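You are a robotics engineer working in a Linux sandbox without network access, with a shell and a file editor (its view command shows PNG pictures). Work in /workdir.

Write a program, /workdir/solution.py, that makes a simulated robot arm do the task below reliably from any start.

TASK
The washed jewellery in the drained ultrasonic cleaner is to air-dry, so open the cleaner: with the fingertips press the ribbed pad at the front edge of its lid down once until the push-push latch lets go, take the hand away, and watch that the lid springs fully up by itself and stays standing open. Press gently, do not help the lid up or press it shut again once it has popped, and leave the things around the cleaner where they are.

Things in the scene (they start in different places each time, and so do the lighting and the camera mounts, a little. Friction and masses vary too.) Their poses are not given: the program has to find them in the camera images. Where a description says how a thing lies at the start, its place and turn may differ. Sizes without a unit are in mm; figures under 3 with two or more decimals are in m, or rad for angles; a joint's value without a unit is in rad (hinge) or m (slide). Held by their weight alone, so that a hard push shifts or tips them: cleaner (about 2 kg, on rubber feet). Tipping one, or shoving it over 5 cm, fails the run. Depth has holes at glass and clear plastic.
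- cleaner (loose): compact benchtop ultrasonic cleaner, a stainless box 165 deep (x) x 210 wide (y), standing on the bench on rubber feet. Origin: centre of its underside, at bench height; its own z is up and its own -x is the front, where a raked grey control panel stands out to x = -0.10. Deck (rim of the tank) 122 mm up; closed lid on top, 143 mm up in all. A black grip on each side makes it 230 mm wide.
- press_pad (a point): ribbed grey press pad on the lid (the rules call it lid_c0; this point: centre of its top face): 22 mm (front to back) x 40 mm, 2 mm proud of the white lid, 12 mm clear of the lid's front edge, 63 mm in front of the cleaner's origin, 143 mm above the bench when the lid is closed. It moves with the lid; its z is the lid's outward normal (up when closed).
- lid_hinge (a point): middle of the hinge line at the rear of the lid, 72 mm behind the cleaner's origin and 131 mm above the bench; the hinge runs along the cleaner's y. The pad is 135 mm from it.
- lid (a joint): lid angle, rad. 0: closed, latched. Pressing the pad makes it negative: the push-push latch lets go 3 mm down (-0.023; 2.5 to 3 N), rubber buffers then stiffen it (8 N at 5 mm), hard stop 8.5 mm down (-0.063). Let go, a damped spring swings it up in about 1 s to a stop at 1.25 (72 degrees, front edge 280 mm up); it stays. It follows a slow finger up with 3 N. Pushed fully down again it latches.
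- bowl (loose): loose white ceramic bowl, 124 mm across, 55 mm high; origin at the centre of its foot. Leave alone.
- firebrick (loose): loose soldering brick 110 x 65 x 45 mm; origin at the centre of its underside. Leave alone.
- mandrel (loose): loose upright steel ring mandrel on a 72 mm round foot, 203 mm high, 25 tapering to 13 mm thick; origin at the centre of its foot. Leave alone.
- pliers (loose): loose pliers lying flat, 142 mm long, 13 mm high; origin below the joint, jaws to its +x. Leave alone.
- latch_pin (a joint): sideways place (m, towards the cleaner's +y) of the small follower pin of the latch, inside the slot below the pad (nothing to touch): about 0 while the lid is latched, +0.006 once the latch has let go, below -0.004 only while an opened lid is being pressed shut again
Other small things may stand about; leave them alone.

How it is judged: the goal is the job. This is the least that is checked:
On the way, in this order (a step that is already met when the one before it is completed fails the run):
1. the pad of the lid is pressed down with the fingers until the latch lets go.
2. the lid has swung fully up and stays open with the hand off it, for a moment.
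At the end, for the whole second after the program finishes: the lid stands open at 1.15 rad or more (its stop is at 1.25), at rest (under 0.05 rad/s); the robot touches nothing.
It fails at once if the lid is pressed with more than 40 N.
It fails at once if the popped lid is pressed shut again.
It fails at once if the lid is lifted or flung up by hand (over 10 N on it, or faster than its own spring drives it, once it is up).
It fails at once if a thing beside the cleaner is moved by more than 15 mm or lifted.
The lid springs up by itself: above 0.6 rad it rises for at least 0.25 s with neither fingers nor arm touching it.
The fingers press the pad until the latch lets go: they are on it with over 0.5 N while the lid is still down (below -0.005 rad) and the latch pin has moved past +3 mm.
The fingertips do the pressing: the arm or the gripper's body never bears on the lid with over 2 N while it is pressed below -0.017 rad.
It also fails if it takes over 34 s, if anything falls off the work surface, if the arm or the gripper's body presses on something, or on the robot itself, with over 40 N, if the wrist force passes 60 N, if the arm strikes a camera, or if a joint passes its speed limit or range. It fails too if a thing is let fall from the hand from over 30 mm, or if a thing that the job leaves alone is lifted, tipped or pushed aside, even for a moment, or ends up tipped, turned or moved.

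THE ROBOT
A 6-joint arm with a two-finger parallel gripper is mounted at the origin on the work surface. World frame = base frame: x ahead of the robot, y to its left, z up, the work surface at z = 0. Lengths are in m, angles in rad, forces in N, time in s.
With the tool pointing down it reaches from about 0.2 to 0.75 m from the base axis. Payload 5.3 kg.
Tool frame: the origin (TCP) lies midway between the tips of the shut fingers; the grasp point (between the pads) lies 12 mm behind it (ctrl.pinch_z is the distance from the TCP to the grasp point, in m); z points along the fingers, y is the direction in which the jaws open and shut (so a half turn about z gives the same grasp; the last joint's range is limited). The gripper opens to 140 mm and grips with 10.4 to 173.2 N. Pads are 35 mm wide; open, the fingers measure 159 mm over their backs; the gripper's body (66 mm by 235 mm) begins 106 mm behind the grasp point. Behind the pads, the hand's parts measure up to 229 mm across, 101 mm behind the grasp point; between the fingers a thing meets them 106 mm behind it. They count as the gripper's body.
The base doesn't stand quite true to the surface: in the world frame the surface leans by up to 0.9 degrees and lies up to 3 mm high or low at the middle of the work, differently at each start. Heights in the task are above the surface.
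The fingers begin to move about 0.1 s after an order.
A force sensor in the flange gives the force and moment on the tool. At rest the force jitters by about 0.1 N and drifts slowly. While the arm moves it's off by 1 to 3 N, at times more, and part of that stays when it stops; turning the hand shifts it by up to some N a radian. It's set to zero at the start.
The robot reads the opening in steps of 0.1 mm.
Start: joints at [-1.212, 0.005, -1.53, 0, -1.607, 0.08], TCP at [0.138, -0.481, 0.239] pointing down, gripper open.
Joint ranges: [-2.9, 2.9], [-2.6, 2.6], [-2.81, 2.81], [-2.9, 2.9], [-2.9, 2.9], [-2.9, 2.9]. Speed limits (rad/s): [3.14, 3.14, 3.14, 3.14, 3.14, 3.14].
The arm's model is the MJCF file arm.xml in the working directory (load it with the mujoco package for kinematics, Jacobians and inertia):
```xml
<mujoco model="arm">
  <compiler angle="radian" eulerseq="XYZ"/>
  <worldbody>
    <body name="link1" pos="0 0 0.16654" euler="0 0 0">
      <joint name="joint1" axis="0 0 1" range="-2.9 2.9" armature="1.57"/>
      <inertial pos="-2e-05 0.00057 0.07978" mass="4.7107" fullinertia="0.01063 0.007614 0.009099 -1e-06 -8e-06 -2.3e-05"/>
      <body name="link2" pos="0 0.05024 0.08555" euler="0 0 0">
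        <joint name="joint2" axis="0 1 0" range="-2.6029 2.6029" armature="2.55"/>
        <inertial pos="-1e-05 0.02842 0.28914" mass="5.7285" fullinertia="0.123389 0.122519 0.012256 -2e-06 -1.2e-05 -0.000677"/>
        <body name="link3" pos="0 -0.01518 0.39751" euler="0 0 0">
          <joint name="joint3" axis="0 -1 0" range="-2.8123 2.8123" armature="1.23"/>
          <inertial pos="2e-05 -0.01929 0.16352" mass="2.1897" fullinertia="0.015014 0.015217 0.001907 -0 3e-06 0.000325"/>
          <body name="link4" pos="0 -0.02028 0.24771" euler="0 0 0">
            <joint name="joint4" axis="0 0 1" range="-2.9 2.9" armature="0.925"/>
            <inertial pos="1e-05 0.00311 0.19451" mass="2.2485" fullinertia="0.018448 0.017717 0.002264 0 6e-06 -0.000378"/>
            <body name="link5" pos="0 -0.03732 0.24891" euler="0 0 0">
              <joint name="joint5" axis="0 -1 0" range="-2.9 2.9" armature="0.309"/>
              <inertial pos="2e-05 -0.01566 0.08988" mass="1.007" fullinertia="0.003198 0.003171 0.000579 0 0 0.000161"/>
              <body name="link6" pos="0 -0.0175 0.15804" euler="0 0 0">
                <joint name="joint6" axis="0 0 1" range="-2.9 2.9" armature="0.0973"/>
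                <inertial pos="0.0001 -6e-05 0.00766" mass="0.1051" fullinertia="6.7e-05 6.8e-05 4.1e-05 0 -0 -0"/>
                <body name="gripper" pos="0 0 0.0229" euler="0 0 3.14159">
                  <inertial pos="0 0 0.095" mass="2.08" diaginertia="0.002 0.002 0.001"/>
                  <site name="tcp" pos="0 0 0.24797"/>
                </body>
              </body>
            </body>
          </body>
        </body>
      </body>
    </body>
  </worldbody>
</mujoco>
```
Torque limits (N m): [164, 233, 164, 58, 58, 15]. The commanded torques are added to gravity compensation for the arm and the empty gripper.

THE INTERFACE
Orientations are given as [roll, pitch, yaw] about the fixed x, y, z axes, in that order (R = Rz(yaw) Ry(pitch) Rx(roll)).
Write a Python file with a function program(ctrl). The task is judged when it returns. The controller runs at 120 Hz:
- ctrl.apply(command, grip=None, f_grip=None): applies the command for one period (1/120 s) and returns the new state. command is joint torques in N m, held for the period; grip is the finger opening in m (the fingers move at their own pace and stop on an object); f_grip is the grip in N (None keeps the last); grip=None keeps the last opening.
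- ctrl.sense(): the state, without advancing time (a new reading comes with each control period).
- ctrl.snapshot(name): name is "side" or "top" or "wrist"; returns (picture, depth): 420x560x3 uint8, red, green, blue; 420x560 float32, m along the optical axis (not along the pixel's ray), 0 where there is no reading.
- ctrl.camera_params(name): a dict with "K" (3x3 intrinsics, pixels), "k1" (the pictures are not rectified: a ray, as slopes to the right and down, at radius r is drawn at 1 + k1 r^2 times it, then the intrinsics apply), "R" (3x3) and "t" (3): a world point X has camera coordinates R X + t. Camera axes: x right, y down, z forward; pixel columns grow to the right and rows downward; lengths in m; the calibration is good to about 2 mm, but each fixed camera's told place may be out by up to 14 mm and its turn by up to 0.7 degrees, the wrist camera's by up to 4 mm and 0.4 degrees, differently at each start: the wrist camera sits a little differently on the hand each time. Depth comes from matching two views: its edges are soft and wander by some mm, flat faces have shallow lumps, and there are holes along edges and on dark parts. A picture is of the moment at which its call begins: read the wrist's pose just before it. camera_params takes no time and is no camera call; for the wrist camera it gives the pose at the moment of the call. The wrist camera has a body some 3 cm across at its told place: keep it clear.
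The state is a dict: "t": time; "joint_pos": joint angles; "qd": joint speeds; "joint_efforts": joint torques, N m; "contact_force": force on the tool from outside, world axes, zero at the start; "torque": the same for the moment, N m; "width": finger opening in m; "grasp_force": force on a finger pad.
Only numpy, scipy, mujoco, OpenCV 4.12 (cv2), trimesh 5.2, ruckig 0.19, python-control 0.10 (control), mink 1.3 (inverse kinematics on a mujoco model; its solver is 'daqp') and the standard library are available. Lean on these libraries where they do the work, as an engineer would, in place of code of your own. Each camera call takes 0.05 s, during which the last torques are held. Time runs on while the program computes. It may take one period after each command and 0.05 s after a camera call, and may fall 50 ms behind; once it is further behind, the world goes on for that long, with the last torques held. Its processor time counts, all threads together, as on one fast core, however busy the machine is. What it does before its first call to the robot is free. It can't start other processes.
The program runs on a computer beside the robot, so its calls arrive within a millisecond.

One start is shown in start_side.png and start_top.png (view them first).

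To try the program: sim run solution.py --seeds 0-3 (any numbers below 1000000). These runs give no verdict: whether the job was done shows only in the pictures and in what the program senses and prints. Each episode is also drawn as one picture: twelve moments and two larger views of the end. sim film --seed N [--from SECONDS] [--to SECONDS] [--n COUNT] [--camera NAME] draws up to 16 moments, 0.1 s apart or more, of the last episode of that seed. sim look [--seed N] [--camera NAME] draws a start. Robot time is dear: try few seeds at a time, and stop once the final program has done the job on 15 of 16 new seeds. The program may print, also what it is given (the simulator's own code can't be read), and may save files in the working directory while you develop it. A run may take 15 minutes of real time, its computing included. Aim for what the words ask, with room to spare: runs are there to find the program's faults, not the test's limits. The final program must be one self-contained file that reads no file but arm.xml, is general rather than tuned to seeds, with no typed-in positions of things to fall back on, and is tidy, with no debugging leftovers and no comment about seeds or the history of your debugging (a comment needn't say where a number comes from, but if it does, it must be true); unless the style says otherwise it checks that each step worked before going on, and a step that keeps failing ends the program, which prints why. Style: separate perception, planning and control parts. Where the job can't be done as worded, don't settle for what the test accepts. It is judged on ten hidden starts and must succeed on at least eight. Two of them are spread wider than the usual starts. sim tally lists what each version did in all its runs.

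View /workdir/start_side.png

View /workdir/start_top.png

```bash
cd /workdir; ls -la; sim --help; sim run --help; sim look --help; nproc
```

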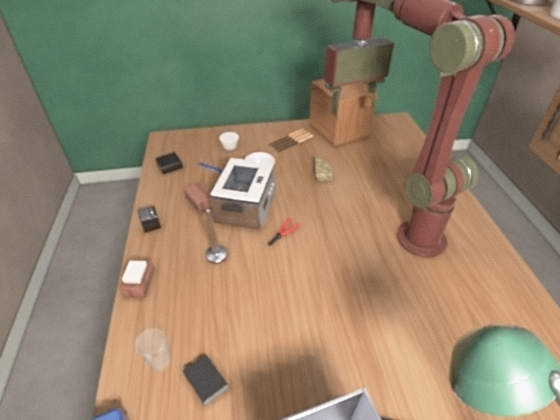

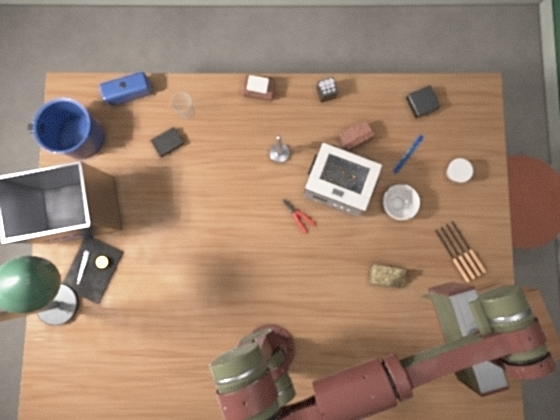

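```text
total 664
drwxr-xr-x  3 agent agent   4096 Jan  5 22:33 .
drwxr-xr-x 23 root  root    4096 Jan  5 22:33 ..
-rw-r--r--  1 agent agent   2087 Jan  1  1970 arm.xml
drwxr-xr-x  2 agent agent   4096 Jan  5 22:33 pics
-rw-r--r--  1 agent agent 323985 Jan  1  1970 start_side.png
-rw-r--r--  1 agent agent 335638 Jan  1  1970 start_top.png
usage: sim [-h] {run,look,film,tally} ...

positional arguments:
  {run,look,film,tally}

options:
  -h, --help            show this help message and exit
usage: sim run [-h] [--seeds SEEDS] [--film] program

positional arguments:
  program

options:
  -h, --help     show this help message and exit
  --seeds SEEDS
  --film
usage: sim look [-h] [--seed SEED] [--camera CAMERA]

options:
  -h, --help       show this help message and exit
  --seed SEED
  --camera CAMERA
4
```

```bash
cd /workdir; mkdir -p dev; cat > dev/grab.py <<'E'
import numpy as np, pickle, time
def program(ctrl):
    d={'s':ctrl.sense()}
    for n in ('top','side','wrist'):
        d[n]=(ctrl.camera_params(n),)+tuple(ctrl.snapshot(n))
    print(d['s'],ctrl.sense(), ctrl.pinch_z)
    for n in ('top','side','wrist'):
        p=d[n][0]; print(n,p, -np.array(p['R']).T@p['t'])
    pickle.dump(d,open('/workdir/dev/g_%d.pkl'%(time.time()*1000),'wb'))
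E
sim run dev/grab.py --seeds 0-5; ls dev pics
```

```text
seed 0: ran (1.45 s)
  peaks (forces smoothed over 0.04 s; joint_speed as a share of its limit): {'wrist_N': 0.55, 'joint_speed': 0.0}
  printed:
    {'t': 0.0, 'joint_pos': array([-1.21180647e+00,  5.58313466e-03, -1.53020777e+00,  1.64808252e-04,
           -1.60670138e+00,  8.01768939e-02]), 'qd': array([ 0.00158176, -0.0009141 , -0.00319471, -0.00132343, -0.00263085,
           -0.00010374]), 'joint_efforts': array([-9.67736095e-02, -2.82550717e+01,  2.83816125e+01, -1.64994383e+00,
            4.00898933e-02,  2.11753200e-03]), 'contact_force': array([0., 0., 0.]), 'torque': array([-5.93361646e-05, -8.34878792e-04,  5.05026864e-04]), 'grasp_force': 0.0, 'width': 0.14031600000000002} {'t': 0.15, 'joint_pos': array([-1.21178838e+00,  5.59477311e-03, -1.53024422e+00,  1.81674789e-04,
           -1.60669718e+00,  8.01980750e-02]), 'qd': array([-0.00047806,  0.00139397, -0.00205911, -0.00161583, -0.0002391 ,
           -0.00061706]), 'joint_efforts': array([-9.56533044e-02, -2.87468229e+01,  2.88588772e+01, -1.64347106e+00,
            3.14172841e-02, -1.22200646e-03]), 'contact_force': array([ 0.09670338,  0.17601888, -0.63907031]), 'torque': array([0.01266341, 0.00642179, 0.00383162]), 'grasp_force': 0.0, 'width': 0.14031600000000002} 0.0115
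    top {'K': array([[394.12672109,   0.        , 279.9913238 ],
           [  0.        , 394.12672109, 205.90271953],
           [  0.        ,   0.        ,   1.        ]]), 'k1': 0.01712519891531766, 'R': array([[-0.0130179 , -0.99988742, -0.00746241],
           [-0.99141521,  0.01387791, -0.1300126 ],
           [ 0.13010153,  0.00570585, -0.99148426]]), 't': array([-0.03280896,  0.51859533,  1.33339427])} [ 0.34023957 -0.04761044  1.38921852]
    side {'K': array([[365.67001731,   0.        , 277.94413584],
           [  0.        , 365.67001731, 219.52596971],
           [  0.        ,   0.        ,   1.        ]]), 'k1': -0.05880056902358146, 'R': array([[-0.99385769,  0.10827943,  0.02285723],
           [ 0.06151312,  0.7122167 , -0.69925926],
           [-0.09199469, -0.69355817, -0.71450265]]), 't': array([0.50213902, 0.06735595, 1.23429934])} [0.60846044 0.75371503 0.91753192]
    wrist {'K': array([[439.47741838,   0.        , 284.66200167],
           [  0.        , 439.47741838, 215.32154496],
           [  0.        ,   0.        ,   1.        ]]), 'k1': -0.1426525419862267, 'R': array([[-9.61270663e-01, -2.75605931e-01, -2.88304193e-04],
           [-2.65920973e-01,  9.27215146e-01,  2.63738715e-01],
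           [-7.24206340e-02,  2.53600956e-01, -9.64594115e-01]]), 't': array([0.02077513, 0.44809455, 0.58475646])} [ 0.1814767  -0.5580491   0.44587875]
seed 1: ran (1.45 s)
  peaks (forces smoothed over 0.04 s; joint_speed as a share of its limit): {'wrist_N': 0.55, 'joint_speed': 0.0}
  printed:
    {'t': 0.0, 'joint_pos': array([-1.21180388e+00,  5.59421923e-03, -1.53022300e+00,  1.44296119e-04,
           -1.60669590e+00,  8.02054841e-02]), 'qd': array([-0.00059316,  0.00061892, -0.00273017, -0.00014575,  0.0034221 ,
            0.00264118]), 'joint_efforts': array([ 3.46389220e-01, -2.84298601e+01,  2.83609485e+01, -1.55230472e+00,
            1.71277417e-02,  4.92982182e-03]), 'contact_force': array([0., 0., 0.]), 'torque': array([0.00967672, 0.00645077, 0.00364629]), 'grasp_force': 0.0, 'width': 0.14031600000000002} {'t': 0.15, 'joint_pos': array([-1.21181274e+00,  5.60503363e-03, -1.53025701e+00,  1.60287818e-04,
           -1.60668499e+00,  8.02001987e-02]), 'qd': array([ 0.00528479, -0.00208787, -0.00066357,  0.00023028, -0.00203145,
            0.00192462]), 'joint_efforts': array([ 3.43126608e-01, -2.89230799e+01,  2.88298826e+01, -1.54957783e+00,
            2.18575546e-02,  3.75450207e-03]), 'contact_force': array([-0.03288514,  0.15951219, -0.58039759]), 'torque': array([ 0.02345418, -0.00736519, -0.00482869]), 'grasp_force': 0.0, 'width': 0.14031600000000002} 0.0115
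    top {'K': array([[394.12672109,   0.        , 279.9913238 ],
           [  0.        , 394.12672109, 205.90271953],
           [  0.        ,   0.        ,   1.        ]]), 'k1': 0.01712519891531766, 'R': array([[-0.01983951, -0.9997695 , -0.00820571],
           [-0.99175231,  0.02071854, -0.12648362],
           [ 0.12662448,  0.00562866, -0.99193476]]), 't': array([-0.00320058,  0.50512601,  1.35040489])} [ 0.32990208 -0.02126628  1.40337745]
    side {'K': array([[365.67001731,   0.        , 277.94413584],
           [  0.        , 365.67001731, 219.52596971],
           [  0.        ,   0.        ,   1.        ]]), 'k1': -0.05880056902358146, 'R': array([[-9.89243965e-01,  1.46274808e-01, -2.40444813e-04],
           [ 1.03865216e-01,  7.01272194e-01, -7.05286698e-01],
           [-1.02997059e-01, -6.97725584e-01, -7.08922150e-01]]), 't': array([0.49958286, 0.04164266, 1.25820762])} [0.61947579 0.77560442 0.92146139]
    wrist {'K': array([[439.47741838,   0.        , 284.66200167],
           [  0.        , 439.47741838, 215.32154496],
           [  0.        ,   0.        ,   1.        ]]), 'k1': -0.1426525419862267, 'R': array([[-9.61272951e-01, -2.75597962e-01, -2.78614172e-04],
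           [-2.65910959e-01,  9.27218511e-01,  2.63736980e-01],
           [-7.24270379e-02,  2.53597312e-01, -9.64594592e-01]]), 't': array([0.02076895, 0.44809672, 0.58475477])} [ 0.18147052 -0.55805193  0.4458774 ]
seed 2: ran (1.45 s)
  peaks (forces smoothed over 0.04 s; joint_speed as a share of its limit): {'wrist_N': 0.54, 'joint_speed': 0.0}
  printed:
    {'t': 0.0, 'joint_pos': array([-1.21177932e+00,  5.59315710e-03, -1.53021577e+00,  1.65866310e-04,
           -1.60671032e+00,  8.02140553e-02]), 'qd': array([-0.00098492, -0.00134499,  0.0019571 ,  0.0011202 ,  0.00189366,
           -0.00241542]), 'joint_efforts': array([-2.00114022e-01, -2.82302098e+01,  2.83855421e+01, -1.67282148e+00,
            4.65942080e-02, -3.82484815e-03]), 'contact_force': array([0., 0., 0.]), 'torque': array([-0.00014855,  0.00140582,  0.00106012]), 'grasp_force': 0.0, 'width': 0.14031600000000002} {'t': 0.15, 'joint_pos': array([-1.21179725e+00,  5.61543008e-03, -1.53023512e+00,  1.69472331e-04,
           -1.60669006e+00,  8.01861298e-02]), 'qd': array([ 1.92724851e-03, -1.27450497e-03,  1.24145105e-04,  2.16092947e-03,
            9.75387866e-04,  6.10929197e-05]), 'joint_efforts': array([-1.97689161e-01, -2.87096353e+01,  2.88628134e+01, -1.66570033e+00,
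            5.84039212e-02, -2.29719656e-03]), 'contact_force': array([-0.16252249,  0.01958022, -0.68372537]), 'torque': array([0.01902023, 0.00473638, 0.00552625]), 'grasp_force': 0.0, 'width': 0.14031600000000002} 0.0115
    top {'K': array([[394.12672109,   0.        , 279.9913238 ],
           [  0.        , 394.12672109, 205.90271953],
           [  0.        ,   0.        ,   1.        ]]), 'k1': 0.01712519891531766, 'R': array([[ 0.01316531, -0.99984586,  0.01161577],
           [-0.98988171, -0.01467375, -0.14113424],
           [ 0.14128293, -0.00964016, -0.98992232]]), 't': array([-0.0447532 ,  0.52318029,  1.35393723])} [ 0.32718758 -0.02401711  1.41465118]
    side {'K': array([[365.67001731,   0.        , 277.94413584],
           [  0.        , 365.67001731, 219.52596971],
           [  0.        ,   0.        ,   1.        ]]), 'k1': -0.05880056902358146, 'R': array([[-0.99547289,  0.09498972, -0.00326894],
           [ 0.07106993,  0.72108058, -0.68919653],
           [-0.06310942, -0.68630879, -0.72456708]]), 't': array([0.53088009, 0.05725347, 1.26112768])} [0.60399677 0.77381048 0.95496591]
    wrist {'K': array([[439.47741838,   0.        , 284.66200167],
           [  0.        , 439.47741838, 215.32154496],
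           [  0.        ,   0.        ,   1.        ]]), 'k1': -0.1426525419862267, 'R': array([[-9.61270110e-01, -2.75607856e-01, -2.90577433e-04],
           [-2.65923381e-01,  9.27214359e-01,  2.63739053e-01],
           [-7.24191275e-02,  2.53601740e-01, -9.64594022e-01]]), 't': array([0.02077866, 0.4480964 , 0.5847538 ])} [ 0.18148058 -0.55804924  0.44587554]
seed 3: ran (1.45 s)
  peaks (forces smoothed over 0.04 s; joint_speed as a share of its limit): {'wrist_N': 0.55, 'joint_speed': 0.0}
  printed:
    {'t': 0.0, 'joint_pos': array([-1.21178574e+00,  5.59448128e-03, -1.53022683e+00,  1.71167480e-04,
           -1.60667879e+00,  8.01998278e-02]), 'qd': array([-0.00150395,  0.00163564,  0.00029964,  0.00174625, -0.00062956,
           -0.00167712]), 'joint_efforts': array([-4.36385509e-01, -2.86305588e+01,  2.83310995e+01, -1.72948233e+00,
           -1.74809619e-02, -8.15085807e-04]), 'contact_force': array([0., 0., 0.]), 'torque': array([-0.00761794,  0.00119318,  0.00580735]), 'grasp_force': 0.0, 'width': 0.14031600000000002} {'t': 0.15, 'joint_pos': array([-1.21179790e+00,  5.59965805e-03, -1.53024388e+00,  1.68384354e-04,
           -1.60670995e+00,  8.01969080e-02]), 'qd': array([-0.0007883 ,  0.00196431, -0.00015443, -0.00063823, -0.00182492,
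            0.00044987]), 'joint_efforts': array([-4.38012329e-01, -2.91207392e+01,  2.88111569e+01, -1.73043332e+00,
           -2.62385928e-02, -4.75233751e-04]), 'contact_force': array([-0.22115928, -0.01635723, -0.76196904]), 'torque': array([ 0.01715449, -0.00379805,  0.00234015]), 'grasp_force': 0.0, 'width': 0.14031600000000002} 0.0115
    top {'K': array([[394.12672109,   0.        , 279.9913238 ],
           [  0.        , 394.12672109, 205.90271953],
           [  0.        ,   0.        ,   1.        ]]), 'k1': 0.01712519891531766, 'R': array([[ 0.02365568, -0.99970451, -0.00559561],
           [-0.99214961, -0.02278866, -0.12296273],
           [ 0.12279888,  0.00846044, -0.99239551]]), 't': array([-0.03140694,  0.4921166 ,  1.35999245])} [ 0.3219907  -0.03168912  1.40998667]
    side {'K': array([[365.67001731,   0.        , 277.94413584],
           [  0.        , 365.67001731, 219.52596971],
           [  0.        ,   0.        ,   1.        ]]), 'k1': -0.05880056902358146, 'R': array([[-0.9937077 ,  0.11146789, -0.01095057],
           [ 0.084504  ,  0.68196137, -0.72649003],
           [-0.07351244, -0.72284411, -0.68708974]]), 't': array([0.49245333, 0.07839022, 1.24131548])} [0.57398251 0.78892575 0.91523749]
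    wrist {'K': array([[439.47741838,   0.        , 284.66200167],
           [  0.        , 439.47741838, 215.32154496],
           [  0.        ,   0.        ,   1.        ]]), 'k1': -0.1426525419862267, 'R': array([[-9.61268901e-01, -2.75612068e-01, -2.97112310e-04],
           [-2.65929203e-01,  9.27213074e-01,  2.63737699e-01],
           [-7.24138061e-02,  2.53601859e-01, -9.64594390e-01]]), 't': array([0.02078165, 0.44809779, 0.584754  ])} [ 0.18148331 -0.55804916  0.44587632]
seed 4: ran (1.45 s)
  peaks (forces smoothed over 0.04 s; joint_speed as a share of its limit): {'wrist_N': 0.57, 'joint_speed': 0.0}
  printed:
    {'t': 0.0, 'joint_pos': array([-1.21180027e+00,  5.59564100e-03, -1.53021861e+00,  1.63202344e-04,
           -1.60669182e+00,  8.01990984e-02]), 'qd': array([-0.00033434,  0.00080917, -0.00093762, -0.00141867, -0.00146159,
            0.00064525]), 'joint_efforts': array([ 2.76362907e-01, -2.85568320e+01,  2.83411308e+01, -1.56963294e+00,
           -1.26188042e-02, -2.81453906e-03]), 'contact_force': array([0., 0., 0.]), 'torque': array([ 0.00135136, -0.0025275 ,  0.01182746]), 'grasp_force': 0.0, 'width': 0.14031600000000002} {'t': 0.15, 'joint_pos': array([-1.21180709e+00,  5.61498735e-03, -1.53025346e+00,  1.53725053e-04,
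           -1.60670350e+00,  8.01933011e-02]), 'qd': array([ 0.00141767,  0.00208644, -0.00106075,  0.00239442,  0.00016898,
           -0.0013604 ]), 'joint_efforts': array([ 2.73220020e-01, -2.90377902e+01,  2.88090142e+01, -1.56741648e+00,
           -1.20189652e-02, -4.54419691e-03]), 'contact_force': array([ 0.33453795, -0.04752754, -0.51777666]), 'torque': array([ 0.01044679, -0.00740559, -0.00892757]), 'grasp_force': 0.0, 'width': 0.14031600000000002} 0.0115
    top {'K': array([[394.12672109,   0.        , 279.9913238 ],
           [  0.        , 394.12672109, 205.90271953],
           [  0.        ,   0.        ,   1.        ]]), 'k1': 0.01712519891531766, 'R': array([[ 0.00653495, -0.99991933, -0.01089161],
           [-0.99125985, -0.00504242, -0.1318275 ],
           [ 0.13176195,  0.0116579 , -0.99121283]]), 't': array([-0.01979608,  0.50983592,  1.35064709])} [ 0.32754535 -0.03296939  1.40577351]
    side {'K': array([[365.67001731,   0.        , 277.94413584],
           [  0.        , 365.67001731, 219.52596971],
           [  0.        ,   0.        ,   1.        ]]), 'k1': -0.05880056902358146, 'R': array([[-0.986144  ,  0.16485122,  0.01854976],
           [ 0.10498283,  0.70673674, -0.69964404],
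           [-0.12844697, -0.68800236, -0.71425074]]), 't': array([0.4821858 , 0.06190596, 1.26551012])} [0.63155651 0.74743382 0.93825924]
    wrist {'K': array([[439.47741838,   0.        , 284.66200167],
           [  0.        , 439.47741838, 215.32154496],
           [  0.        ,   0.        ,   1.        ]]), 'k1': -0.1426525419862267, 'R': array([[-9.61272580e-01, -2.75599253e-01, -2.80360142e-04],
           [-2.65912731e-01,  9.27218319e-01,  2.63735869e-01],
           [-7.24254534e-02,  2.53596610e-01, -9.64594896e-01]]), 't': array([0.0207695 , 0.44809752, 0.58475415])} [ 0.18147107 -0.55805184  0.4458773 ]
seed 5: ran (1.45 s)
  peaks (forces smoothed over 0.04 s; joint_speed as a share of its limit): {'wrist_N': 0.55, 'joint_speed': 0.0}
  printed:
    {'t': 0.0, 'joint_pos': array([-1.21178978e+00,  5.58074897e-03, -1.53022157e+00,  1.47115235e-04,
           -1.60669607e+00,  8.01852262e-02]), 'qd': array([ 0.00086348,  0.00338364, -0.00157622, -0.00282187,  0.0009592 ,
           -0.00015332]), 'joint_efforts': array([-1.59953694e-01, -2.81112229e+01,  2.83955812e+01, -1.65576724e+00,
            6.27651214e-02,  2.46840940e-03]), 'contact_force': array([0., 0., 0.]), 'torque': array([-0.01138264, -0.0040034 , -0.0009711 ]), 'grasp_force': 0.0, 'width': 0.14031600000000002} {'t': 0.15, 'joint_pos': array([-1.21180427e+00,  5.60906713e-03, -1.53023918e+00,  1.76208541e-04,
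           -1.60671181e+00,  8.01903927e-02]), 'qd': array([-0.00196819,  0.00065175, -0.00116772, -0.00043483, -0.00051216,
            0.00356342]), 'joint_efforts': array([-1.59520030e-01, -2.85789977e+01,  2.88705185e+01, -1.65423468e+00,
            7.30550881e-02,  5.20998188e-03]), 'contact_force': array([-0.06765506, -0.21002828, -0.47973963]), 'torque': array([ 0.0036207, -0.0067354, -0.020334 ]), 'grasp_force': 0.0, 'width': 0.14031600000000002} 0.0115
    top {'K': array([[394.12672109,   0.        , 279.9913238 ],
           [  0.        , 394.12672109, 205.90271953],
           [  0.        ,   0.        ,   1.        ]]), 'k1': 0.01712519891531766, 'R': array([[-0.02150267, -0.99976687,  0.00196127],
           [-0.99155331,  0.02107496, -0.1279761 ],
           [ 0.12790493, -0.00469653, -0.99177531]]), 't': array([-0.02680428,  0.50281378,  1.33709146])} [ 0.32696972 -0.03111513  1.39049501]
    side {'K': array([[365.67001731,   0.        , 277.94413584],
           [  0.        , 365.67001731, 219.52596971],
           [  0.        ,   0.        ,   1.        ]]), 'k1': -0.05880056902358146, 'R': array([[-0.99135259,  0.13001436, -0.01778507],
           [ 0.10526562,  0.70697734, -0.69935841],
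           [-0.078353  , -0.69518293, -0.71454986]]), 't': array([0.49996098, 0.06130526, 1.24715738])} [0.5869028  0.75865898 0.94292232]
    wrist {'K': array([[439.47741838,   0.        , 284.66200167],
           [  0.        , 439.47741838, 215.32154496],
           [  0.        ,   0.        ,   1.        ]]), 'k1': -0.1426525419862267, 'R': array([[-9.61270242e-01, -2.75607400e-01, -2.88965450e-04],
           [-2.65922511e-01,  9.27214527e-01,  2.63739340e-01],
           [-7.24205810e-02,  2.53601622e-01, -9.64593944e-01]]), 't': array([0.02077746, 0.44809539, 0.58475528])} [ 0.18147973 -0.55804902  0.44587702]
6 run
dev:
g_1799188510493.pkl
g_1799188510511.pkl
g_1799188510531.pkl
g_1799188510534.pkl
g_1799188513276.pkl
g_1799188513286.pkl
grab.py

pics:
```

```bash
cd /workdir; cat > dev/v.py <<'E'
import numpy as np,pickle,glob,cv2
def cloud(p,d):
    K=p['K'];v,u=np.mgrid[:420,:560]
    x=(u-K[0,2])/K[0,0];y=(v-K[1,2])/K[1,1];a,b=x,y
    for i in range(8):
        f=1+p['k1']*(a*a+b*b);a=x/f;b=y/f
    return (np.dstack([a*d,b*d,d])-p['t'])@p['R']
if __name__=='__main__':
  rows=[]
  for f in sorted(glob.glob('dev/g_*.pkl')):
    D=pickle.load(open(f,'rb'));p,im,d=D['top'];P=cloud(p,d)
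    h=cv2.applyColorMap(np.clip((P[...,2]+.02)/.25*255,0,255).astype('u1'),cv2.COLORMAP_TURBO);h[d==0]=0
    rows.append(np.vstack([im[...,::-1],h]))
  cv2.imwrite('dev/a.png',np.hstack(rows[:3]));cv2.imwrite('dev/b.png',np.hstack(rows[3:]))
  cv2.imwrite('dev/c.png',D['wrist'][1][...,::-1])
E
python dev/v.py
```

View /workdir/dev/a.png

View /workdir/dev/b.png

View /workdir/dev/c.png

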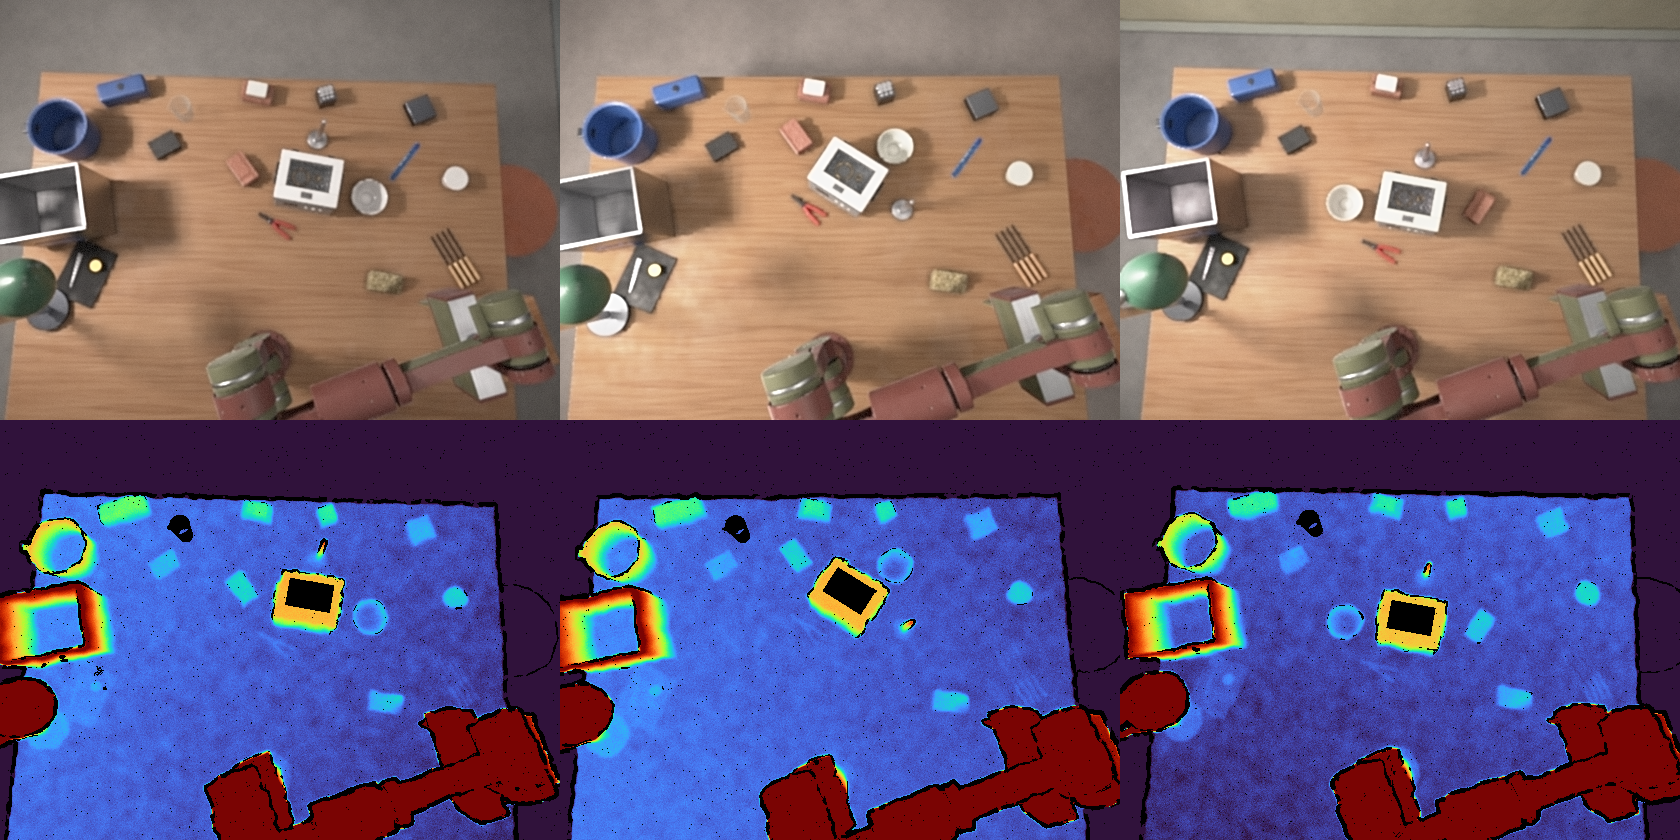

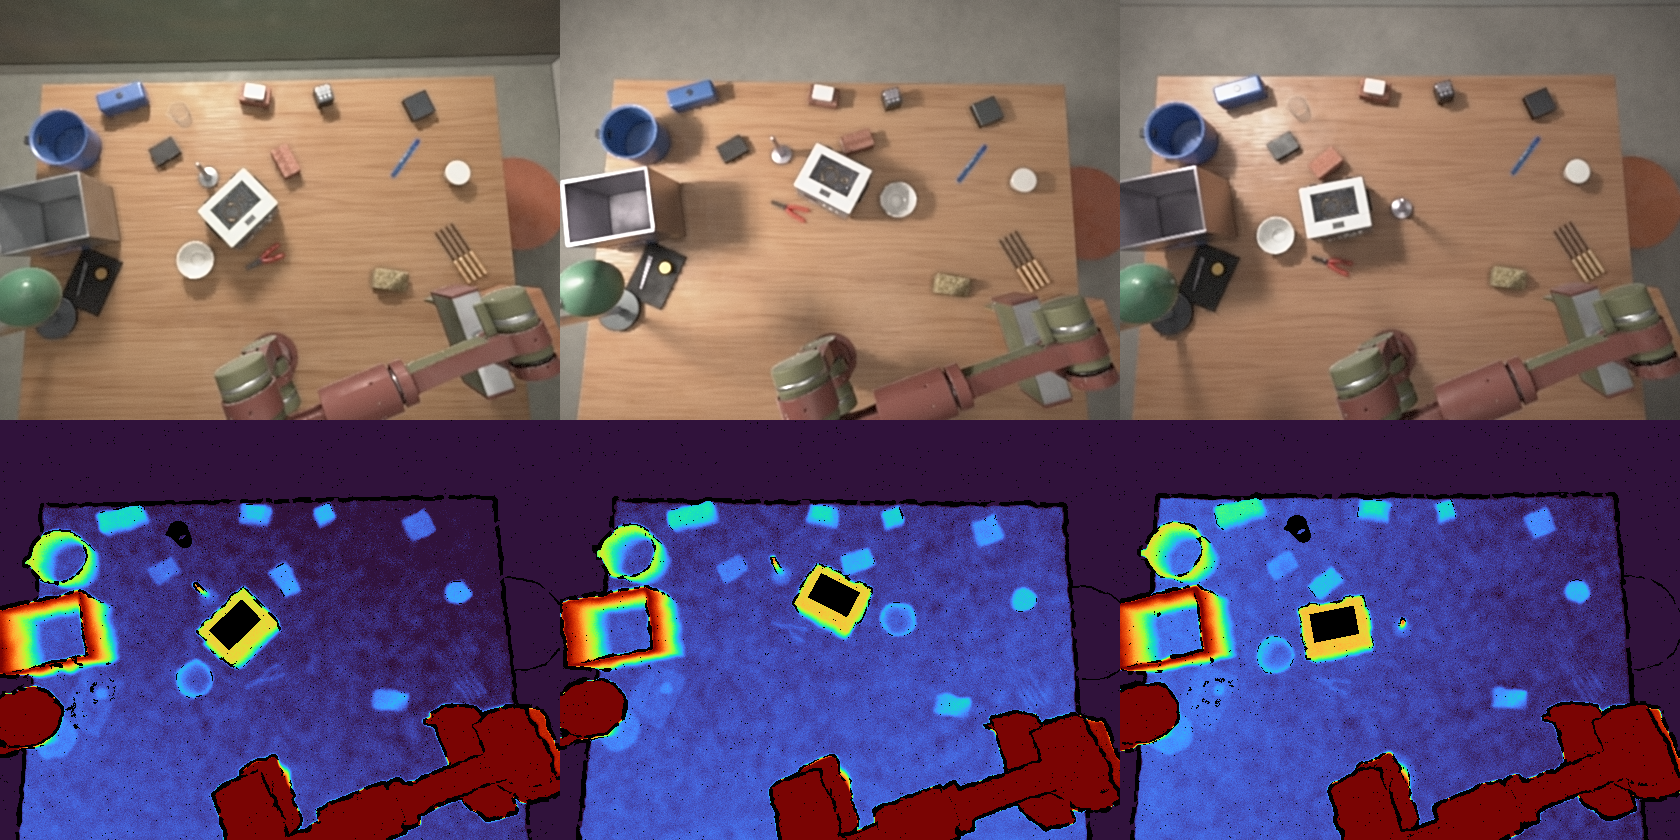

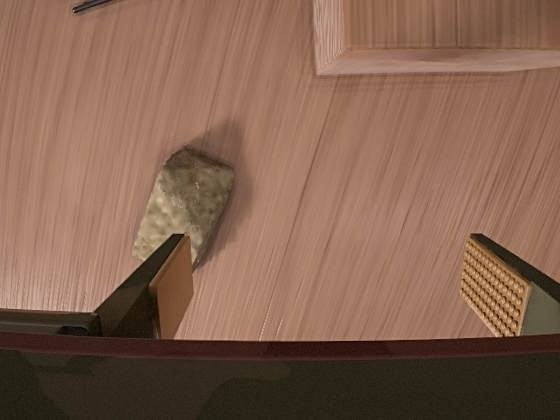

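```bash
cd /workdir; cat > dev/t1.py <<'E'
import numpy as np,pickle,glob,cv2,mujoco
from v import cloud
m=mujoco.MjModel.from_xml_path('arm.xml');dd=mujoco.MjData(m)
ims=[]
for f in sorted(glob.glob('dev/g_*.pkl')):
    D=pickle.load(open(f,'rb'));p,im,d=D['top'];P=cloud(p,d)
    r=np.hypot(P[...,0],P[...,1]);Q=P[(d>0)&(abs(P[...,2])<.04)&(r<.8)][::10]
    A=np.c_[Q[:,:2],np.ones(len(Q))];k=np.ones(len(Q),bool)
    for t in (.015,.008,.005,.005):
        c=np.linalg.lstsq(A[k],Q[k,2],rcond=None)[0];k=abs(A@c-Q[:,2])<t
    h=P[...,2]-P[...,:2]@c[:2]-c[2]
    n,l,st,_=cv2.connectedComponentsWithStats(((abs(h-.141)<.012)&(d>0)).astype('u1'))
    for i in range(1,n):
        if st[i,4]>200:
            R=cv2.minAreaRect((P[l==i][:,:2]*1000).astype('f4'));print(c.round(4),st[i,4],np.round(R[0]),np.round(R[1]),round(R[2]),np.median(h[l==i]).round(4),h[l==i].std().round(4))
            if st[i,4]>1000:
                x,y=st[i,0]+st[i,2]//2,st[i,1]+st[i,3]//2;ims.append(cv2.resize(im[y-50:y+50,x-50:x+50,::-1],None,fx=4,fy=4,interpolation=cv2.INTER_CUBIC))
cv2.imwrite('dev/a.png',np.vstack([np.hstack(ims[:3]),np.hstack(ims[3:6])]))
dd.qpos[:]=D['s']['joint_pos'];mujoco.mj_forward(m,dd);R=dd.site_xmat[0].reshape(3,3);p=D['wrist'][0]
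print(R,R.T@(-p['R'].T@p['t']-dd.site_xpos[0]),p['R']@R)
P=cloud(p,D['wrist'][2]);print(P[20,450],P[200,330])
E
python dev/t1.py
```

View /workdir/dev/a.png

```text
[0.0076 0.0133 0.0027] 1588 [ 604. -128.] [206. 167.] 79 0.1416 0.0038
[0.0076 0.0133 0.0027] 422 [533. 758.] [142. 265.] 53 0.1402 0.007
[-0.0028  0.0101  0.0088] 1619 [610. -66.] [209. 162.] 58 0.1403 0.0036
[-0.0028  0.0101  0.0088] 241 [517. 557.] [213.  51.] 1 0.1414 0.0068
[-0.0028  0.0101  0.0088] 422 [500. 707.] [177. 211.] 11 0.1414 0.007
[ 0.0129 -0.0033 -0.0057] 369 [522. 747.] [129. 258.] 51 0.141 0.007
[ 0.0129 -0.0033 -0.0057] 1683 [498. -53.] [210. 167.] 79 0.1412 0.0039
[-0.0153  0.0094 -0.0033] 1695 [494. 127.] [172. 204.] 44 0.1416 0.0039
[-0.0153  0.0094 -0.0033] 232 [490. 579.] [ 72. 211.] 85 0.1404 0.007
[-0.0153  0.0094 -0.0033] 452 [478. 727.] [179. 214.] 12 0.1415 0.0068
[-0.0126 -0.0017  0.0049] 1566 [592.   9.] [205. 163.] 62 0.1397 0.0036
[-0.0126 -0.0017  0.0049] 221 [497. 558.] [ 63. 212.] 84 0.1417 0.0071
[-0.0126 -0.0017  0.0049] 346 [524. 750.] [130. 261.] 53 0.1413 0.0067
[-0.0005  0.0138 -0.002 ] 211 [506. 550.] [206.  32.] 3 0.1411 0.0067
[-0.0005  0.0138 -0.002 ] 436 [491. 702.] [173. 211.] 12 0.1409 0.0068
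[-0.0005  0.0138 -0.002 ] 1777 [493. 172.] [167. 206.] 10 0.1408 0.004
[[ 2.75230162e-01 -9.61378347e-01 -1.80575754e-04]
 [-9.61377928e-01 -2.75230211e-01  8.99641291e-04]
 [-9.14595560e-04 -7.40068740e-05 -9.99999579e-01]] [ 0.08650716 -0.02084534 -0.20790358] [[ 3.92571370e-04  9.99999900e-01  2.14599630e-04]
 [-9.64834692e-01  4.35175546e-04 -2.62857050e-01]
 [-2.62857117e-01 -1.03863016e-04  9.64834766e-01]]
[ 0.11033588 -0.62096531  0.21103411] [ 0.10578971 -0.4682573  -0.00780247]
```

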